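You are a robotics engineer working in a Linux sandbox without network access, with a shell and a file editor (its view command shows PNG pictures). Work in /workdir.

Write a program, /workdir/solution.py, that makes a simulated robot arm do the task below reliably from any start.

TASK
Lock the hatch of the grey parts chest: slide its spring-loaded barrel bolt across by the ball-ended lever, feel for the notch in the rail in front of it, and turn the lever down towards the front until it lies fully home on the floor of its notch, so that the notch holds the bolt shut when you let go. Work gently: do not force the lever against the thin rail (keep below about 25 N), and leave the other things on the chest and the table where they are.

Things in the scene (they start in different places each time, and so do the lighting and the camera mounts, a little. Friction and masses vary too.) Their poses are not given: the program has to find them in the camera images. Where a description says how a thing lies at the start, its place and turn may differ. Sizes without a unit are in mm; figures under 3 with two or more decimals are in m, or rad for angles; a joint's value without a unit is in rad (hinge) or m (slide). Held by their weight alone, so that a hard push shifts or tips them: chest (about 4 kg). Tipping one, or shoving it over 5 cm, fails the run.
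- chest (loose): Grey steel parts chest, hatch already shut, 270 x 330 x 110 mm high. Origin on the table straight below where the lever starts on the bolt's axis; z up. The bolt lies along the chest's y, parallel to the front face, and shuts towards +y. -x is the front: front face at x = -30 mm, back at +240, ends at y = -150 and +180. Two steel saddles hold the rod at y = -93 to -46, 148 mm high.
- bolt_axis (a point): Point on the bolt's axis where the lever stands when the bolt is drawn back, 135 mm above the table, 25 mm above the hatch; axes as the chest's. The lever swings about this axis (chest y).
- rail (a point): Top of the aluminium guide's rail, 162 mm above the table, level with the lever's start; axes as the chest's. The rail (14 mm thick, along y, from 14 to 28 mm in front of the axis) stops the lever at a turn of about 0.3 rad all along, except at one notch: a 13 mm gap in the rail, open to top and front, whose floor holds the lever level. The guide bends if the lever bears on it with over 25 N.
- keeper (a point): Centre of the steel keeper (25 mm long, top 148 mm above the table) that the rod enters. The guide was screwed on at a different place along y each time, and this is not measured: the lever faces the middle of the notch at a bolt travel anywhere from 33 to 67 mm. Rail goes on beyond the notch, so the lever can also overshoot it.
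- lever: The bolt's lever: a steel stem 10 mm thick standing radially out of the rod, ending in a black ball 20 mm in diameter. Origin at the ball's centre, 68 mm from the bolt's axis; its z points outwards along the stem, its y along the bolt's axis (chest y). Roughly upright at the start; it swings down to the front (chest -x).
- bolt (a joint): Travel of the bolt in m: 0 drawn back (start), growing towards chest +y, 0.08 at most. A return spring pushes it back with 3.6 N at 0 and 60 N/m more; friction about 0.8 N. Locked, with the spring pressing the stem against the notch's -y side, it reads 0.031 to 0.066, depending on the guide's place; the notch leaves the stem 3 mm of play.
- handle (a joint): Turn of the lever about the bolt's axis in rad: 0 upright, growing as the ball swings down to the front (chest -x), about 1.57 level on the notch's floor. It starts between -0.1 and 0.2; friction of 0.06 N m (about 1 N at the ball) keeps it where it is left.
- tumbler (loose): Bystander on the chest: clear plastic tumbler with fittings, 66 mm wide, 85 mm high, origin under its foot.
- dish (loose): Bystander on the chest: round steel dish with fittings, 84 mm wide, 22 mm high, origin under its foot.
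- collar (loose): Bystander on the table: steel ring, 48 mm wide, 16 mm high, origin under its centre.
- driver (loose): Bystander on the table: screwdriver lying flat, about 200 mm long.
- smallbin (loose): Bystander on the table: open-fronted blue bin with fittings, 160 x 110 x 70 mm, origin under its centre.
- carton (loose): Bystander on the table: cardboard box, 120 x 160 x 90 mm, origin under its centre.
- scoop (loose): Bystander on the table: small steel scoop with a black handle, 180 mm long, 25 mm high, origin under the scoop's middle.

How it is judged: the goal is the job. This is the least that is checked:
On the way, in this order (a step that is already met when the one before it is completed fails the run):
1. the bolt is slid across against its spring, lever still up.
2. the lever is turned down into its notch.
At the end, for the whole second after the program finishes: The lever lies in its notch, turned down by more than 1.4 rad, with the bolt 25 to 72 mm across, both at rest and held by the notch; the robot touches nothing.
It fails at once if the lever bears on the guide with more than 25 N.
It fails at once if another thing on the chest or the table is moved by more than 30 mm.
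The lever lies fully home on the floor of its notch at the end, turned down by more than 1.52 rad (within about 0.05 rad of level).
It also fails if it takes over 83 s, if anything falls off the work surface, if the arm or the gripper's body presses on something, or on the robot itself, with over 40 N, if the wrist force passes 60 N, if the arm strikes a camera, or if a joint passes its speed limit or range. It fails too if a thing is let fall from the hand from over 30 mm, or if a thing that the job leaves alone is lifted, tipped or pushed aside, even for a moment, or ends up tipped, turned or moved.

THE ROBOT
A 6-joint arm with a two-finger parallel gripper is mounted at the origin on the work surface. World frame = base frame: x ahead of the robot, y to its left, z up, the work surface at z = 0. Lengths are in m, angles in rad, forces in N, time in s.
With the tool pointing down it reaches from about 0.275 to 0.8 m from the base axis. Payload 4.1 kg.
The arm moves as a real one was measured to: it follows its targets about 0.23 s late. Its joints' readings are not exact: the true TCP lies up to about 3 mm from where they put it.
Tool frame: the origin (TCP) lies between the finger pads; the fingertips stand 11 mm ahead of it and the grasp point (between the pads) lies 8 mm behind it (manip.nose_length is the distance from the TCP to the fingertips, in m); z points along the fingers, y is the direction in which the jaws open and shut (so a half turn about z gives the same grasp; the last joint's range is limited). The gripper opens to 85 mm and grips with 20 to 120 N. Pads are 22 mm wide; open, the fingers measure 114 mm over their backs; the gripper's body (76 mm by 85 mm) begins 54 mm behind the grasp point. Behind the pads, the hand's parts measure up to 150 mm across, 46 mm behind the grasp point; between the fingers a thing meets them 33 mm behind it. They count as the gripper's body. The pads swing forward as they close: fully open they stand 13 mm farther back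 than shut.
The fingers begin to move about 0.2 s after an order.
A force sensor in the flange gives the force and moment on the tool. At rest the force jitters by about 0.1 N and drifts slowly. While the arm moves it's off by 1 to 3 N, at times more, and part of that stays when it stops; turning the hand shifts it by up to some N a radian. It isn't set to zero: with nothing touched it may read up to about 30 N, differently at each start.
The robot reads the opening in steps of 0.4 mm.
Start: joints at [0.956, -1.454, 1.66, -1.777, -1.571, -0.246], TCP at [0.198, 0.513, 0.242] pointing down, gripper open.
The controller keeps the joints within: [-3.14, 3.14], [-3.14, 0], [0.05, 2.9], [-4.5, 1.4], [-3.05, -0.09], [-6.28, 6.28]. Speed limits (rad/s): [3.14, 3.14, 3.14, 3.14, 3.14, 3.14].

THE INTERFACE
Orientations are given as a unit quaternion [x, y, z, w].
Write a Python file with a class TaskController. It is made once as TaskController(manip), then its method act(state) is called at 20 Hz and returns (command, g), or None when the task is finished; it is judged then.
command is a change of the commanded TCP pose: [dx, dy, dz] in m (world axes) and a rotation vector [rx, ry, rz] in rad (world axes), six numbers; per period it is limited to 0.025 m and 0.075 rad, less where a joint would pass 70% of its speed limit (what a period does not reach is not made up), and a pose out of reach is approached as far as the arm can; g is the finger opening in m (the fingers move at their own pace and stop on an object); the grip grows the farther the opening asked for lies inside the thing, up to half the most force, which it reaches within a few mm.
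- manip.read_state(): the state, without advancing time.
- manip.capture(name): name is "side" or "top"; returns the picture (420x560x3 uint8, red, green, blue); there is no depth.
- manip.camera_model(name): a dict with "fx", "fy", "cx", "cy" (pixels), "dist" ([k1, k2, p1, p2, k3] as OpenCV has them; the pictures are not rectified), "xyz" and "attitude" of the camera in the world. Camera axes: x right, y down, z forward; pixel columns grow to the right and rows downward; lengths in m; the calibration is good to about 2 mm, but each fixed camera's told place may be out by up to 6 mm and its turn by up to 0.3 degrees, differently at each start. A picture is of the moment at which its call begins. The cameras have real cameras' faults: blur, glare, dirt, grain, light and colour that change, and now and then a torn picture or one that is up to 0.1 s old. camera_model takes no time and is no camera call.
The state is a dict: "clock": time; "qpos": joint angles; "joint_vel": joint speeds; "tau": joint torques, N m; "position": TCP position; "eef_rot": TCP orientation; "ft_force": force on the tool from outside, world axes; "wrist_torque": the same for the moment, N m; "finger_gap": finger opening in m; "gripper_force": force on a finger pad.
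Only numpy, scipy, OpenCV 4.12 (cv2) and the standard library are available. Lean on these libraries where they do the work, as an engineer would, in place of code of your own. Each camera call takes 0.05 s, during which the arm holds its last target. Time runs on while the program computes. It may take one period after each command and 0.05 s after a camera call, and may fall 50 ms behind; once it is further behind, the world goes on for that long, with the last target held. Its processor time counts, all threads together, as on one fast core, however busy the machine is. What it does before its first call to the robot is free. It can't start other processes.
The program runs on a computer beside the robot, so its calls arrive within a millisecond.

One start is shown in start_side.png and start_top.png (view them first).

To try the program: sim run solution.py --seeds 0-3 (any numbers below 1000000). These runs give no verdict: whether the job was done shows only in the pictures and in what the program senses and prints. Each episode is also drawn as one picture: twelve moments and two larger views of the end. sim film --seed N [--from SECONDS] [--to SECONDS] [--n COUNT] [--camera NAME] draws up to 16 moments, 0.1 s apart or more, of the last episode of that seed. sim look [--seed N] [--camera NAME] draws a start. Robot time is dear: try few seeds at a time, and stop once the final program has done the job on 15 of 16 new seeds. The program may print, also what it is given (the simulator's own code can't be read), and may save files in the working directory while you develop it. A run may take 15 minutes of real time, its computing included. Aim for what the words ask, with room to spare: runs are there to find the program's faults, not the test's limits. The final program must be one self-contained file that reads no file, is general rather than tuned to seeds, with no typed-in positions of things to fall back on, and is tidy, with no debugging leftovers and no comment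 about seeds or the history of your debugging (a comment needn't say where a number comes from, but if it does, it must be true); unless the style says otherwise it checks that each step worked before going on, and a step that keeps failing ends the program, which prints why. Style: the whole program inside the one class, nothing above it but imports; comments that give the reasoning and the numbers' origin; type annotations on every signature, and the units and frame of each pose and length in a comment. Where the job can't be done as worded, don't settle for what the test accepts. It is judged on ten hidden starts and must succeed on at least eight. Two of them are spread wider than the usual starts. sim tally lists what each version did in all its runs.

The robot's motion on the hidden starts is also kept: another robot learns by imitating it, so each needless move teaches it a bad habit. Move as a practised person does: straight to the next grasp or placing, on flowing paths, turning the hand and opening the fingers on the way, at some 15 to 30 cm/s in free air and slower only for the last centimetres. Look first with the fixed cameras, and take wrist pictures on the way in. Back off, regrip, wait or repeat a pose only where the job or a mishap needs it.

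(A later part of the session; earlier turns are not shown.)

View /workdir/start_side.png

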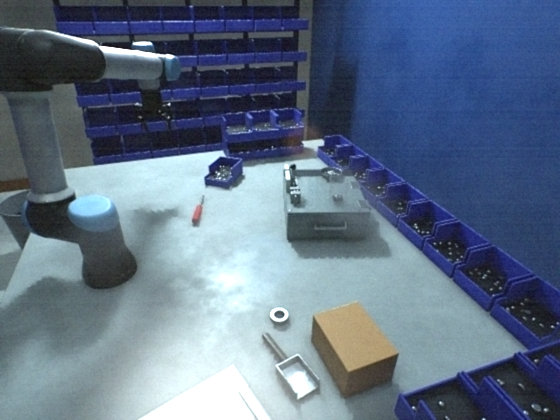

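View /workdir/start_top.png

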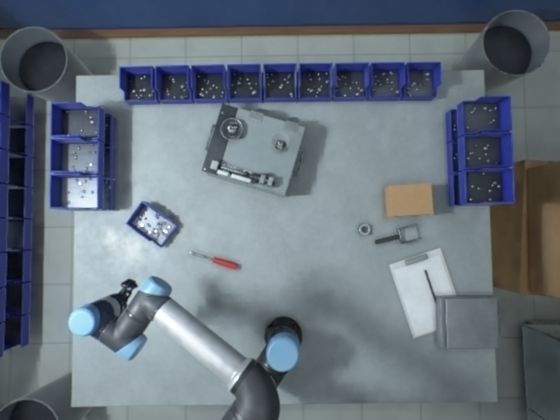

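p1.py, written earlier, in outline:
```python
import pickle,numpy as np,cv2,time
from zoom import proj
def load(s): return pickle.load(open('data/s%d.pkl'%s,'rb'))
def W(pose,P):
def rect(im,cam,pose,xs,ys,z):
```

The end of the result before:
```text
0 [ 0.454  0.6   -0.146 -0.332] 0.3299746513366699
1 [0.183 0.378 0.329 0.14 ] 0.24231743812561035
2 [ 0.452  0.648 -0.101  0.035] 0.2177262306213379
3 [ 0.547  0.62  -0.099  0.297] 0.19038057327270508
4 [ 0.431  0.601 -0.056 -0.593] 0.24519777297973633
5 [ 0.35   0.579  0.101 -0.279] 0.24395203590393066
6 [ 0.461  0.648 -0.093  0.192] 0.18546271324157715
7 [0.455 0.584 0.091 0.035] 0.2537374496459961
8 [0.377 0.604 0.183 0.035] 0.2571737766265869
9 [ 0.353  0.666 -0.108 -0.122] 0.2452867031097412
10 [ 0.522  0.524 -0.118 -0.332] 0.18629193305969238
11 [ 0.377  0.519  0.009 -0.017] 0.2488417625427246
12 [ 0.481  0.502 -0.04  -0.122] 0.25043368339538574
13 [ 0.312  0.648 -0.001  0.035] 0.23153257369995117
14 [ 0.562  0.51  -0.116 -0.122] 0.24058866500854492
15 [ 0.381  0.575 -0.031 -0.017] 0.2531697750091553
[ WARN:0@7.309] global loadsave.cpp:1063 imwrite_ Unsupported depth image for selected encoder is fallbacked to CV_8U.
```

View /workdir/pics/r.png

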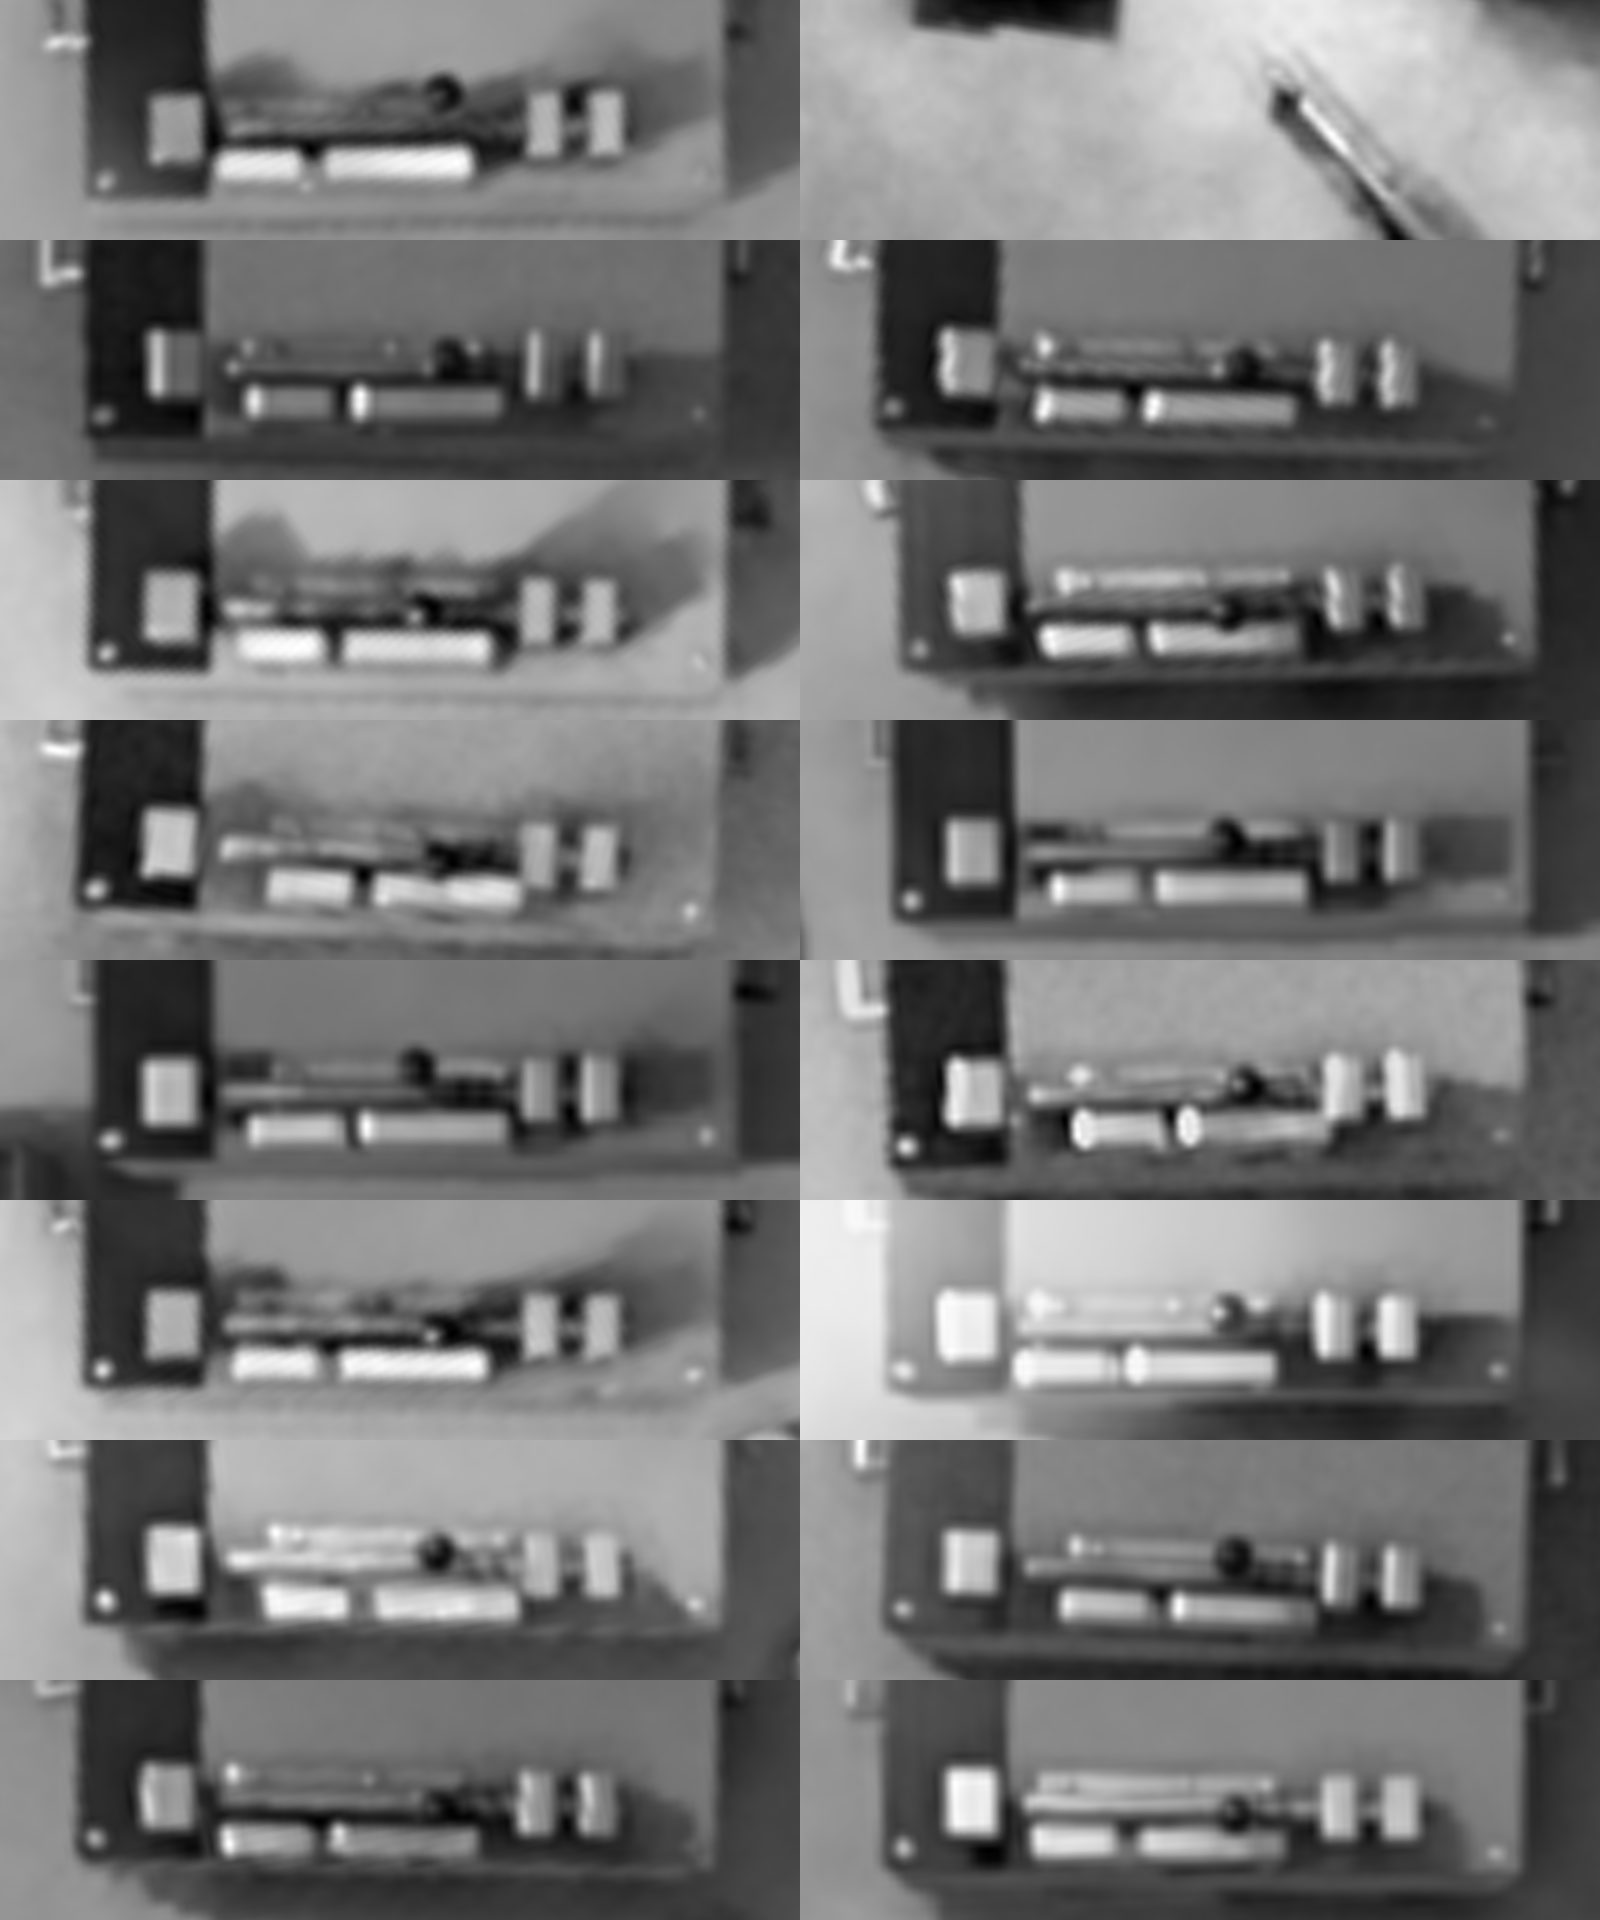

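```bash
cd /workdir; cat > p2.py <<'E'
import pickle,numpy as np,cv2,time
from scipy import fft,ndimage,optimize
from scipy.spatial.transform import Rotation as R
from p1 import load,W,rect
def proj(c,P):
    p=(P-c['xyz'])@c['R'];q=p[...,:2]/p[...,2:];r=(q*q).sum(-1,keepdims=True);k=c['dist']
    return q*(1+r*(k[0]+r*(k[1]+r*k[4])))*[c['fx'],c['fy']]+[c['cx'],c['cy']]
def box(x0,x1,y0,y1,z,pol):
    c=[(x0,y0,z),(x1,y0,z),(x1,y1,z),(x0,y1,z)]
    return [(c[i],c[(i+1)%4],pol) for i in range(4)]
# polarity +1: brighter to the left of travel direction
E=box(-30,240,120,180,110,-1)+box(-16,16,121,146,148,1)+box(-16,16,-62,-46,148,1)+box(-16,16,-93,-77,148,1)
E+=[((-30,120,110),(-30,-150,110),0),((-30,-150,110),(240,-150,110),0),((240,-150,110),(240,120,110),0)]
RAIL=[((-28,90,162),(-28,-20,162),1),((-14,-20,162),(-14,90,162),1)]
def samples(E,step):
    P=[];D=[];S=[];I=[]
    for i,(a,b,s) in enumerate(E):
        a=np.array(a)/1e3;b=np.array(b)/1e3;L=np.linalg.norm(b-a);n=max(2,int(L/step))
        for t in (np.arange(n)+.5)/n: P.append(a+t*(b-a));D.append((b-a)/L);S.append(s);I.append(i)
    return map(np.array,(P,D,S,I))
N=256;r=.005;X0=np.array([0.,-.64])
yaws=np.radians(np.arange(-90,91,3))
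P,D,S,I=samples(E+RAIL,.004)
TS=[]
for yaw in yaws:
    p=W((0,0,yaw),P)[:,:2]/r;d=W((0,0,yaw),D);n=1j*(d[:,0]+1j*d[:,1]);i=np.round(p).astype(int)%N
    A=np.zeros((2,N,N),np.complex64);np.add.at(A[0],(i[:,0],i[:,1]),n*S);np.add.at(A[1],(i[:,0],i[:,1]),n*n*(S==0)*.7)
    TS.append(np.conj(fft.fft2(A)))
def coarse(g,cam):
    a=np.arange(N)*r
    I=rect(cv2.GaussianBlur(np.log(g+8),(0,0),.8),cam,(0,0,0),a+X0[0],a+X0[1],.12)
    G=cv2.Sobel(I,-1,0,1)/8+1j*cv2.Sobel(I,-1,1,0)/8;m=np.abs(G)+1e-9;u=G/m;w=m/(m+.02)
    F=fft.fft2(np.stack([w*u,w*u*u]).astype(np.complex64))
    sc=np.array([fft.ifft2((F*T).sum(0)).real for T in TS])/len(P)
    k,i,j=np.unravel_index(sc.argmax(),sc.shape);v=sc.max()
    sc[:,max(0,i-8):i+9,max(0,j-8):j+9]=0
    return v,sc.max(),np.array([a[i]+X0[0],a[j]+X0[1],yaws[k]])
def grads(g,s):
    L=np.log(g+8);return [ndimage.spline_filter(ndimage.gaussian_filter(L,s,order=o)) for o in((0,1),(1,0))]
def resp(G,cam,pose,P,D):
    uv=proj(cam,W(pose,P));t=proj(cam,W(pose,P+.001*D))-uv;t/=np.linalg.norm(t,axis=-1,keepdims=True)
    gx,gy=[ndimage.map_coordinates(a,[uv[...,1],uv[...,0]],order=3,prefilter=False) for a in G]
    return gx*t[...,1]-gy*t[...,0]
def refine(g,cam,pose,E,sig=(1.3,.7)):
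    P,D,S,I=samples(E,.005);sc=np.array([.001,.001,.005])
    for s in sig:
        G=grads(g,s)
        def f(v):
            a=resp(G,cam,pose+v*sc,P,D);a=np.where(S==0,np.abs(a),a*S)
            return -np.mean(np.arcsinh(a/.02))
        o=optimize.minimize(f,np.zeros(3),method='Nelder-Mead',options=dict(initial_simplex=np.vstack([np.zeros(3),2*np.eye(3)]),xatol=.1,fatol=1e-3))
        pose=pose+o.x*sc
    return pose,-o.fun
def get(s,n):
    d=load(s);c=d[n+'_cam'];c['R']=R.from_quat(c['attitude']).as_matrix()
    return np.mean(d[n],0).mean(2).astype(np.float32),c
if __name__=='__main__':
  A=[];PP=[];T=[]
  for s in range(16):
    g,c=get(s,'top');t=time.time()
    v,v2,p=coarse(g,c);t1=time.time();q,f=refine(g,c,p,E+RAIL);print(s,np.round([v,v2,f],2),p.round(3),q.round(4),round(t1-t,2),round(time.time()-t1,2));PP.append(q)
    a=[rect(np.log(g+8),c,q,np.arange(.27,-.06,-.0005),np.arange(.22,-.19,-.0005),z) for z in(.11,.148)]
    A.append([(x-x.mean())/x.std() for x in a])
    g,c=get(s,'side');u=proj(c,W(q,np.array([.1,0,.09]))).astype(int)
    im=cv2.resize(np.sqrt(g/255)[u[1]-55:u[1]+55,u[0]-75:u[0]+75]*255,None,fx=3,fy=3,interpolation=cv2.INTER_CUBIC).clip(0,255).astype(np.uint8);im=cv2.cvtColor(im,cv2.COLOR_GRAY2BGR)
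    EE=E+[((-30,180,0),(-30,-150,0),0),((-30,-150,0),(240,-150,0),0),((-30,-150,0),(-30,-150,110),0),((240,-150,0),(240,-150,110),0),((0,0,135),(0,0,203),0)]
    for x in (proj(c,W(q,next(samples(EE,.008))))-(u-[75,55])+.5)*3-.5: cv2.circle(im,tuple(x.round().astype(int)),1,(0,0,255),-1)
    T.append(im)
  np.save('top.npy',PP)
  cv2.imwrite('pics/r.png',np.hstack(np.mean(A,0)*45+128).clip(0,255).astype(np.uint8))
  cv2.imwrite('pics/r2.png',np.vstack([np.hstack(T[i:i+4]) for i in range(0,16,4)]))
E
python3 p2.py
```

View /workdir/pics/r.png

View /workdir/pics/r2.png

```text
0 [0.59 0.32 2.34] [ 0.6   -0.145 -0.314] [ 0.5978 -0.1452 -0.3192] 0.34 0.15
1 [0.45 0.28 2.11] [0.645 0.1   0.105] [0.6417 0.0964 0.1395] 0.13 0.16
2 [0.59 0.36 2.47] [ 0.65  -0.1    0.052] [ 0.645  -0.0996  0.0302] 0.13 0.14
3 [0.61 0.31 2.44] [ 0.615 -0.095  0.262] [ 0.6159 -0.0961  0.2698] 0.12 0.13
4 [0.55 0.34 2.52] [ 0.6   -0.05  -0.628] [ 0.5986 -0.0524 -0.6012] 0.12 0.15
5 [0.51 0.3  2.02] [ 0.58   0.1   -0.262] [ 0.5806  0.1002 -0.2652] 0.13 0.14
6 [0.63 0.39 2.59] [ 0.645 -0.09   0.157] [ 0.6417 -0.091   0.1567] 0.13 0.15
7 [0.56 0.33 2.48] [0.58  0.095 0.   ] [0.5798 0.0924 0.0429] 0.11 0.12
8 [0.57 0.35 2.51] [0.6   0.185 0.052] [0.6003 0.186  0.0426] 0.13 0.14
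9 [0.56 0.39 2.1 ] [ 0.665 -0.11  -0.105] [ 0.6615 -0.1072 -0.115 ] 0.11 0.14
10 [0.58 0.32 2.37] [ 0.525 -0.115 -0.314] [ 0.5238 -0.116  -0.337 ] 0.12 0.15
11 [0.45 0.26 1.52] [0.515 0.01  0.   ] [ 0.517   0.0131 -0.0151] 0.13 0.12
12 [0.54 0.32 2.22] [ 0.5   -0.04  -0.105] [ 0.5003 -0.0378 -0.1348] 0.12 0.14
13 [0.53 0.35 2.01] [0.645 0.    0.   ] [0.6412 0.0016 0.0015] 0.12 0.15
14 [0.58 0.34 2.31] [ 0.51  -0.11  -0.157] [ 0.5109 -0.1116 -0.1395] 0.09 0.12
15 [0.54 0.31 2.19] [ 0.575 -0.03   0.   ] [ 0.5726 -0.0283 -0.0274] 0.13 0.14
```

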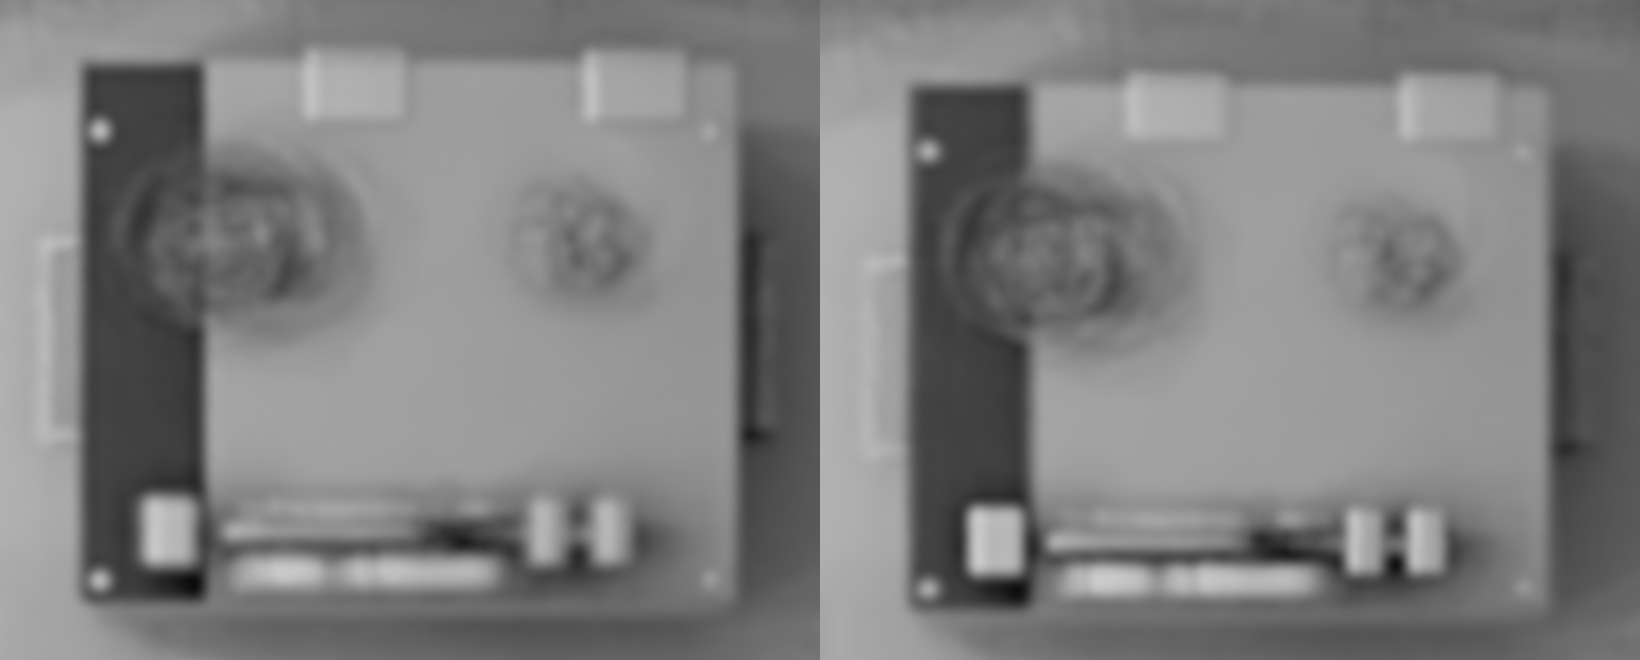

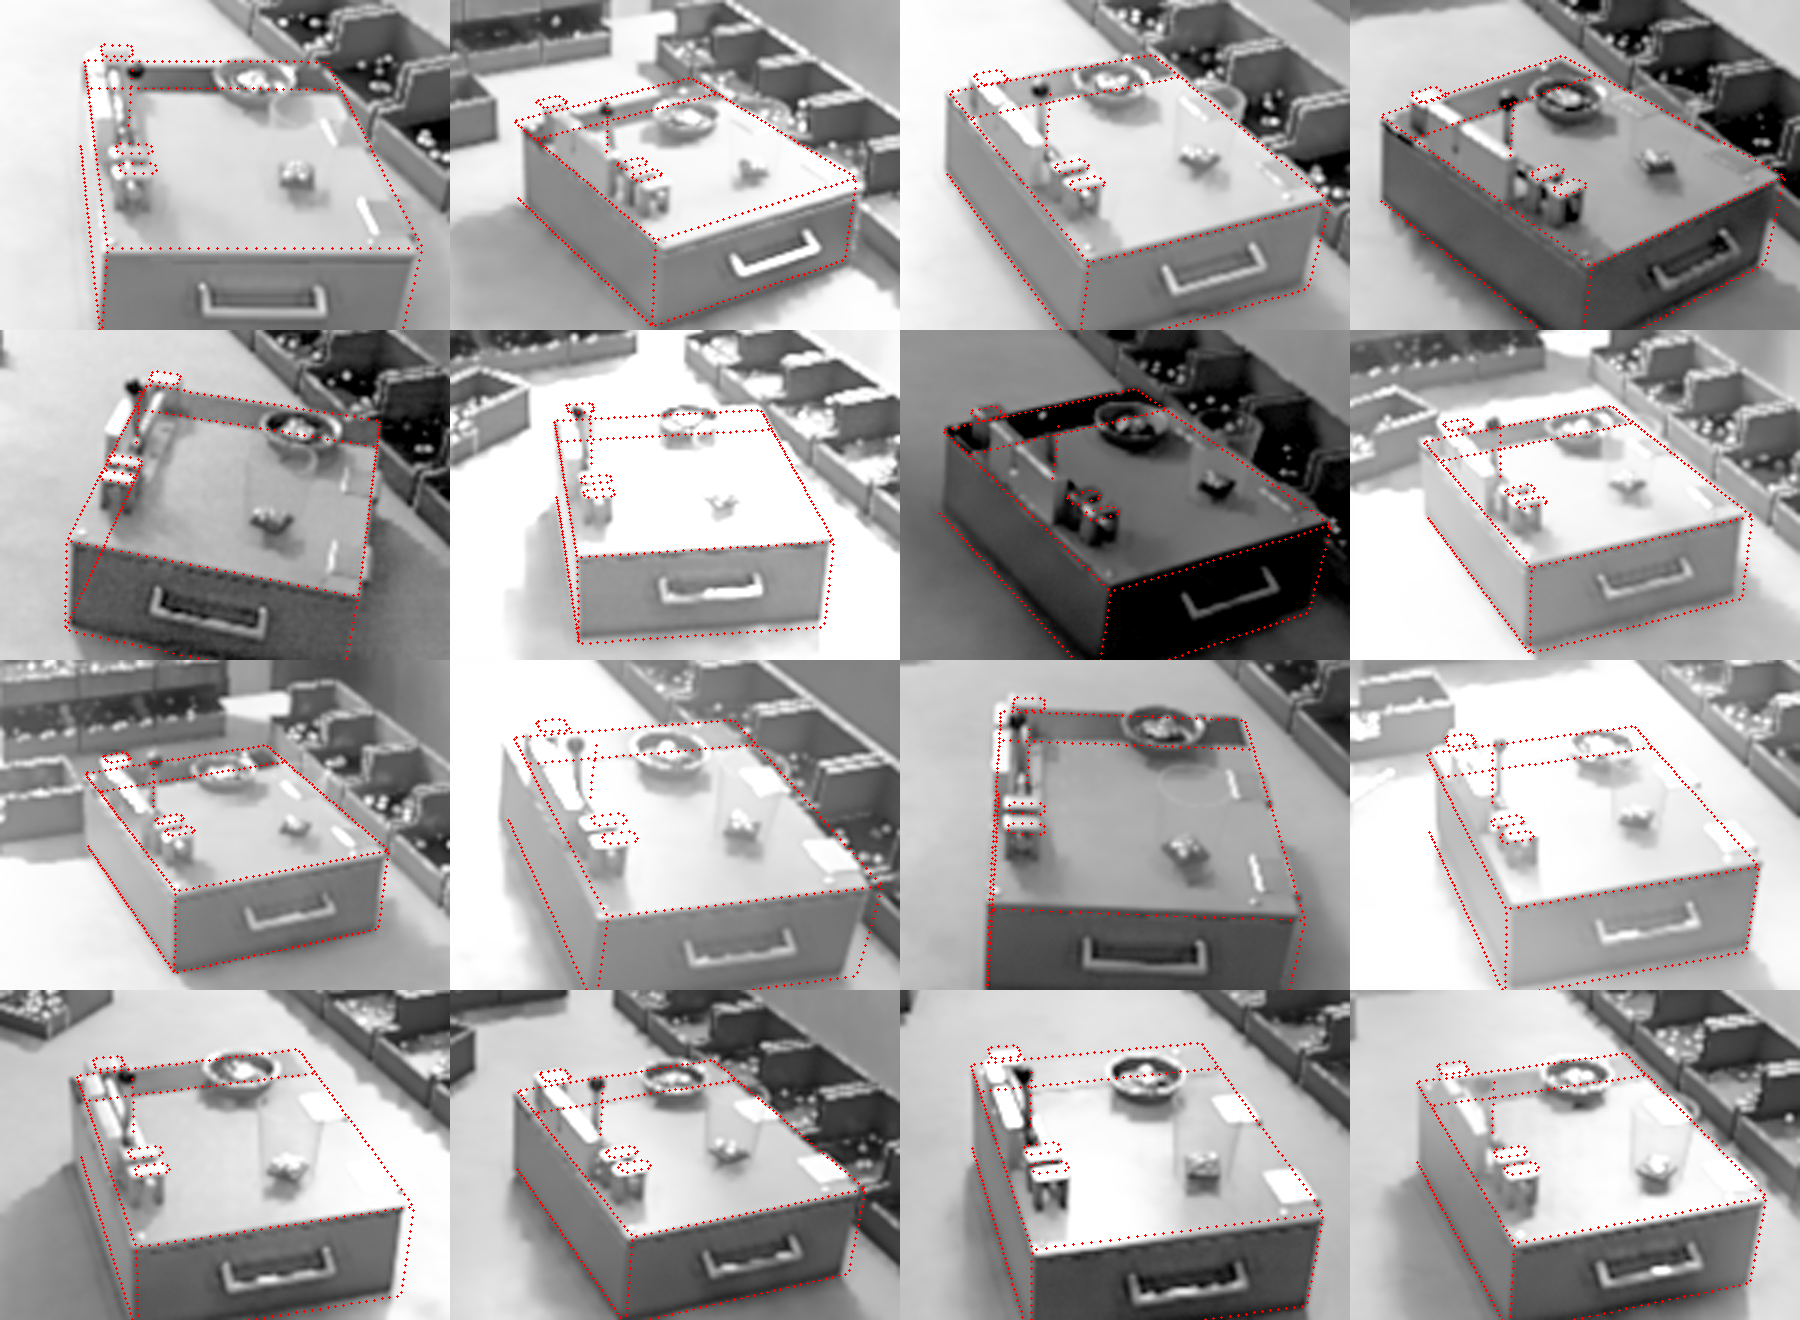

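```bash
cd /workdir; cat > p3.py <<'E'
from p2 import *
TOP=box(-30,240,118,180,110,-1)+box(-17,17,119,144,148,1)+box(-17,17,-61,-46,148,1)+box(-17,17,-93,-78,148,1)
TOP+=[((-30,118,110),(-30,-150,110),0),((-30,-150,110),(240,-150,110),0),((240,-150,110),(240,118,110),0)]+[((-28,90,162),(-28,-10,162),1),((-14,-10,162),(-14,90,162),1)]
def side_edges(cam,pose):
    lo=np.array([-30,-150,0]);hi=np.array([240,180,110])
    eye=W((0,0,-pose[2]),cam['xyz']-[pose[0],pose[1],0])*1e3
    out=[]
    for k in range(3):
        i,j=(k+1)%3,(k+2)%3
        for a in (lo,hi):
            for b in (lo,hi):
                vis=lambda ax,e:(eye[ax]-e[ax])*(1 if e is hi else -1)>0
                if vis(i,a) or vis(j,b):
                    p=lo.copy();p[i]=a[i];p[j]=b[j];q=p.copy();q[k]=hi[k];out.append((p,q,0))
    return out+[((240,118,110),(20,118,110),1)]
def grads(g,s):
    m=cv2.GaussianBlur(g,(0,0),3)+8
    return [ndimage.gaussian_filter(g,s,order=o)/m for o in((0,1),(1,0))]
def score(G,cam,poses,P,D,S):
    pp=poses.T[...,None]
    def Wb(P): return W(pp,np.broadcast_to(P,(len(poses),)+P.shape))
    uv=proj(cam,Wb(P));t=proj(cam,Wb(P+.001*D))-uv;t/=np.linalg.norm(t,axis=-1,keepdims=True)
    gx,gy=[cv2.remap(a,uv.astype(np.float32),None,cv2.INTER_CUBIC) for a in G]
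    a=gx*t[...,1]-gy*t[...,0];a=np.where(S==0,np.abs(a),a*S)
    return np.arcsinh(a/.02).mean(1)
def fit(g,cam,pose,E,stages):
    P,D,S,I=samples(E,.006);G=grads(g,.7)
    for n,st,ny in stages:
        grid=np.mgrid[-n:n+1,-n:n+1,-ny:ny+1].reshape(3,-1).T*[st,st,st*5]+pose
        sc=score(G,cam,grid,P,D,S);pose=grid[sc.argmax()]
    return pose,sc.max()
def ball(g,cam,pose):
    th=np.arange(-.2,.31,.01);C=W(pose,np.stack([-.068*np.sin(th),0*th,.135+.068*np.cos(th)],1))
    a=np.arange(16)*np.pi/8;ring=np.outer(np.cos(a),cam['R'][:,0])+np.outer(np.sin(a),cam['R'][:,1])
    def smp(r): return cv2.remap(np.log(g+8),proj(cam,C[:,None]+r*ring).astype(np.float32),None,cv2.INTER_CUBIC)
    return th,np.tanh((smp(.013)-smp(.007))/.3).mean(1)
def notch(g,cam,pose):
    ys=np.arange(-.06,.14,.0005)
    return rect(g,cam,pose,np.arange(-.025,-.0165,.002),ys,.162).mean(0),ys
if __name__=='__main__':
  import matplotlib;matplotlib.use('Agg');import matplotlib.pyplot as plt
  fig,ax=plt.subplots(4,8,figsize=(22,11));ax=ax.ravel();DD=[];A=[]
  for s in range(16):
    g,c=get(s,'top');_,_,p=coarse(g,c);t=time.time()
    q,f=fit(g,c,p,TOP,[(3,.002,4),(2,.0007,2),(2,.0003,2)]);t1=time.time()
    g2,c2=get(s,'side');q2,f2=fit(g2,c2,q,side_edges(c2,q),[(12,.0025,0),(2,.001,2),(2,.0004,2)])
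    d=c2['xyz'][:2]-q[:2];d/=np.linalg.norm(d);e=(q2-q)[:2];DD.append([e@[-d[1],d[0]],e@d,q2[2]-q[2]])
    th,b1=ball(g,c,q);th,b2=ball(g2,c2,q2)
    print(s,q.round(4),(np.array(DD[-1])*1e3).round(1),np.round([f,f2,t1-t,time.time()-t1],2),th[b1.argmax()].round(2),th[b2.argmax()].round(2),th[(b1+b2).argmax()].round(2))
    ax[2*s].plot(th,b1,th,b2);ax[2*s].set_title(s);n,ys=notch(g,c,q);ax[2*s+1].plot(ys*1e3,n);ax[2*s+1].grid()
    a=[rect(g,c,q,np.arange(.27,-.06,-.0005),np.arange(.22,-.19,-.0005),z) for z in(.11,.148)]
    A.append([(x-x.mean())/x.std() for x in a])
  cv2.imwrite('pics/r.png',np.hstack(np.mean(A,0)*45+128).clip(0,255).astype(np.uint8))
  print(np.mean(DD,0),np.std(DD,0));plt.tight_layout();plt.savefig('pics/r2.png',dpi=85)
E
python3 p3.py
```

View /workdir/pics/r2.png

View /workdir/pics/r.png

```text
Traceback (most recent call last):
  File "/workdir/p3.py", line 41, in <module>
    import matplotlib;matplotlib.use('Agg');import matplotlib.pyplot as plt
    ^^^^^^^^^^^^^^^^^
ModuleNotFoundError: No module named 'matplotlib'
```

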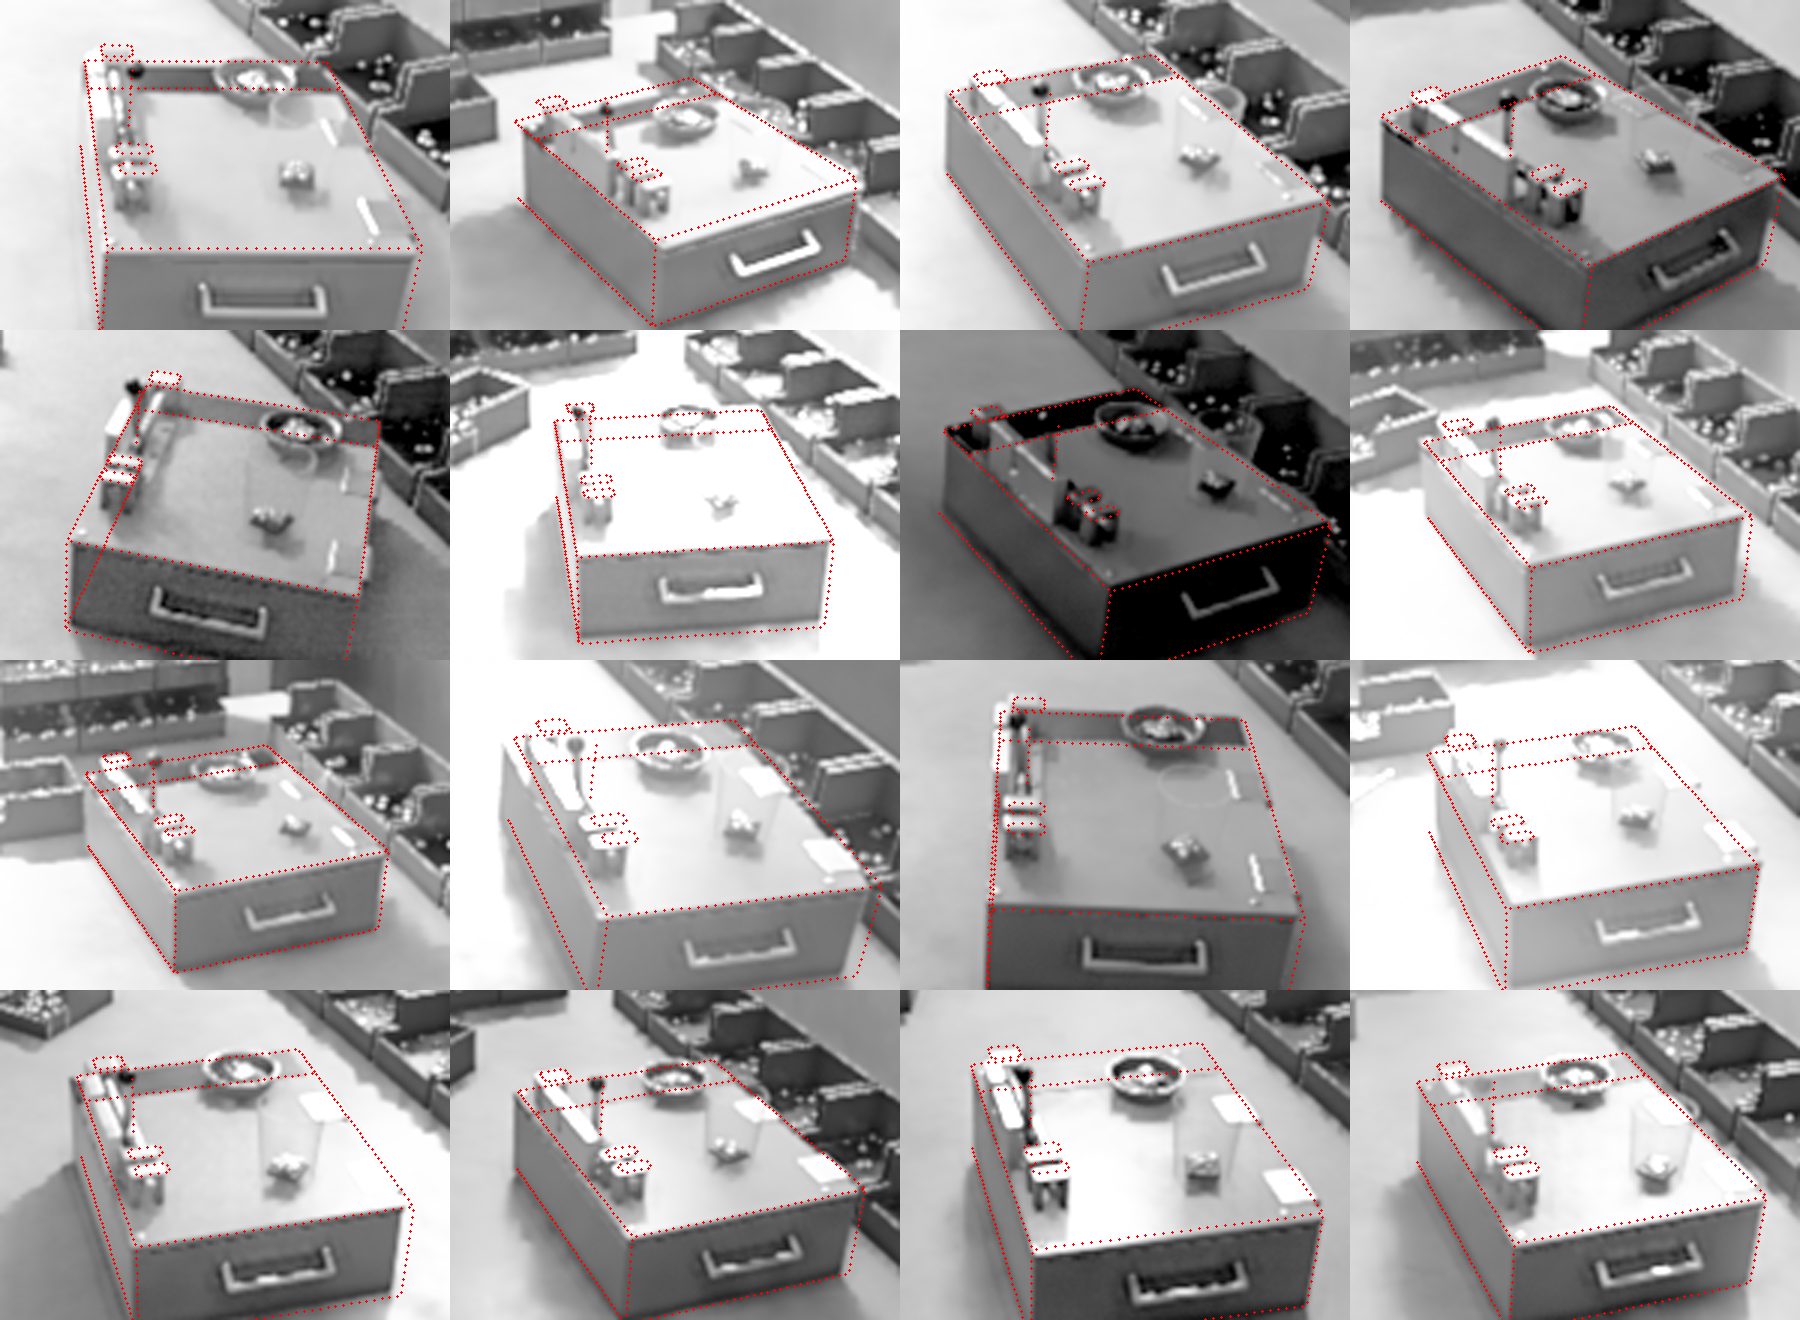

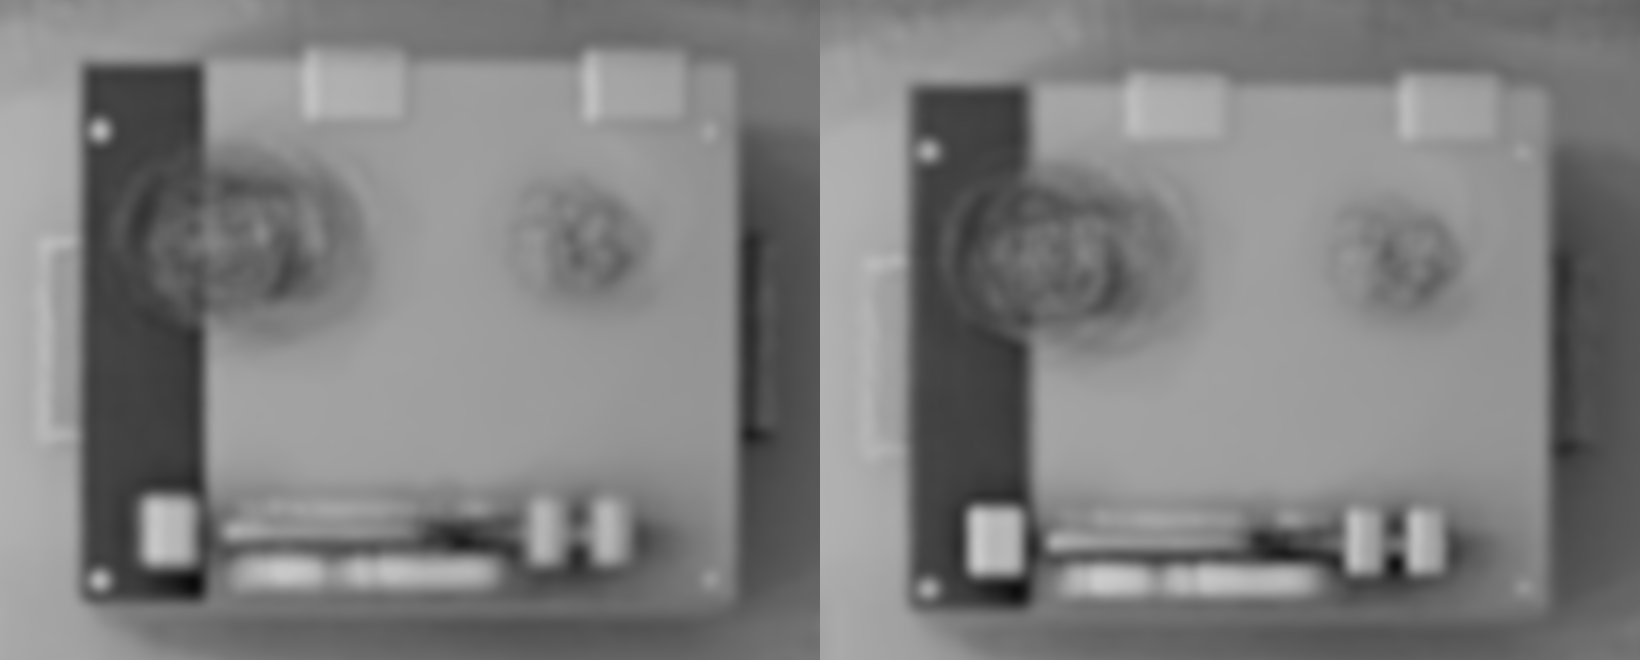

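```bash
cd /workdir; cat > pl.py <<'E'
import numpy as np,cv2
def plot(x,ys,title='',w=450,h=250):
    im=np.full((h,w,3),255,np.uint8);x=np.asarray(x);lo=min(np.min(y) for y in ys);hi=max(np.max(y) for y in ys)+1e-9
    fx=lambda v:40+(v-x.min())/np.ptp(x)*(w-45);fy=lambda v:h-18-(v-lo)/(hi-lo)*(h-35)
    def ticks(a,b,n):
        s=10**np.floor(np.log10((b-a)/n));s*=[k for k in(1,2,5,10) if (b-a)/(s*k)<=n][0];return np.arange(np.ceil(a/s),b/s)*s
    for t in ticks(x.min(),x.max(),w//45): cv2.line(im,(int(fx(t)),0),(int(fx(t)),h-15),(225,)*3);cv2.putText(im,'%g'%t,(int(fx(t))-8,h-4),0,.35,0)
    for t in ticks(lo,hi,h//30): cv2.line(im,(35,int(fy(t))),(w,int(fy(t))),(225,)*3);cv2.putText(im,'%g'%t,(0,int(fy(t))+3),0,.35,0)
    for y,c in zip(ys,[(0,0,220),(0,150,0),(220,0,0),(0,0,0),(200,0,200),(0,160,220)]): cv2.polylines(im,[(np.c_[fx(x),fy(np.asarray(y))]*16).astype(np.int32)],False,c,1,16,4)
    cv2.putText(im,str(title),(45,12),0,.45,0);return im
def save(T,n,f): cv2.imwrite(f,np.vstack([np.hstack(T[i:i+n]) for i in range(0,len(T),n)]))
E
python3 - <<'E'
t=open('/workdir/p3.py').read()
t=t.replace("import matplotlib;matplotlib.use('Agg');import matplotlib.pyplot as plt","from pl import *").replace("fig,ax=plt.subplots(4,8,figsize=(22,11));ax=ax.ravel()","T=[]")
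t=t.replace("ax[2*s].plot(th,b1,th,b2);ax[2*s].set_title(s);","T.append(plot(th,[b1,b2],s,200));").replace("ax[2*s+1].plot(ys*1e3,n);ax[2*s+1].grid()","T.append(plot(ys*1e3,[n],s,280))").replace("plt.tight_layout();plt.savefig('pics/r2.png',dpi=85)","save(T,8,'pics/r2.png')")
open('/workdir/p3.py','w').write(t)
E
python3 p3.py
```

View /workdir/pics/r2.png

View /workdir/pics/r.png

```text
0 [ 0.598  -0.145  -0.3192] [-6.1  8.8  4. ] [2.38 2.29 0.08 0.12] -0.11 -0.14 -0.12
1 [0.6417 0.0977 0.1412] [  9.4  15.8 -14. ] [2.22 2.76 0.08 0.14] 0.19 0.19 0.19
2 [ 0.6447 -0.0993  0.0289] [-2.7 -4.2  6. ] [2.46 2.74 0.09 0.13] 0.1 0.08 0.08
3 [ 0.6157 -0.0954  0.2703] [-0.6  2.  -5. ] [2.43 2.94 0.08 0.15] 0.13 0.14 0.14
4 [ 0.5993 -0.051  -0.6083] [ 2.3  1.2 14. ] [2.6  2.91 0.08 0.12] 0.13 0.13 0.13
5 [ 0.5809  0.1007 -0.2653] [-1.8 -4.9  2. ] [2.07 2.13 0.09 0.13] 0.2 0.19 0.19
6 [ 0.6417 -0.0903  0.1586] [  1.4  -9.8 -14. ] [2.6  2.99 0.07 0.13] 0.18 0.09 0.14
7 [0.5793 0.0937 0.04  ] [-5.3 -4.   0. ] [2.52 2.57 0.08 0.14] 0.08 0.03 0.04
8 [0.6    0.1873 0.0409] [-1.2  7.7  2. ] [2.54 2.61 0.08 0.13] -0.04 -0.09 -0.06
9 [ 0.6617 -0.1067 -0.1127] [-9.9  5.9  8. ] [2.11 2.39 0.07 0.12] 0.15 0.16 0.15
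10 [ 0.524  -0.1154 -0.3387] [-4.7 -8.5  5. ] [2.39 2.87 0.08 0.1 ] 0.14 0.11 0.14
11 [ 0.517   0.0136 -0.013 ] [ 5.9 -8.3 -8. ] [1.55 1.92 0.08 0.14] 0.15 -0.02 -0.02
12 [ 0.5    -0.0377 -0.1327] [-6.2  0.5 12. ] [2.26 2.56 0.09 0.14] -0.03 0.02 -0.02
13 [0.6413 0.002  0.    ] [-4.7  3.1  2. ] [2.03 2.78 0.07 0.14] 0.0 0.05 0.01
14 [ 0.511  -0.1113 -0.1386] [2.7 4.3 0. ] [2.32 2.16 0.08 0.13] 0.14 0.17 0.16
15 [ 0.5727 -0.028  -0.028 ] [ 0.3  6.3 -2. ] [2.19 2.5  0.08 0.14] 0.18 0.18 0.18
[-0.001335    0.00100814  0.00075   ] [0.00478036 0.00695901 0.00778219]
```

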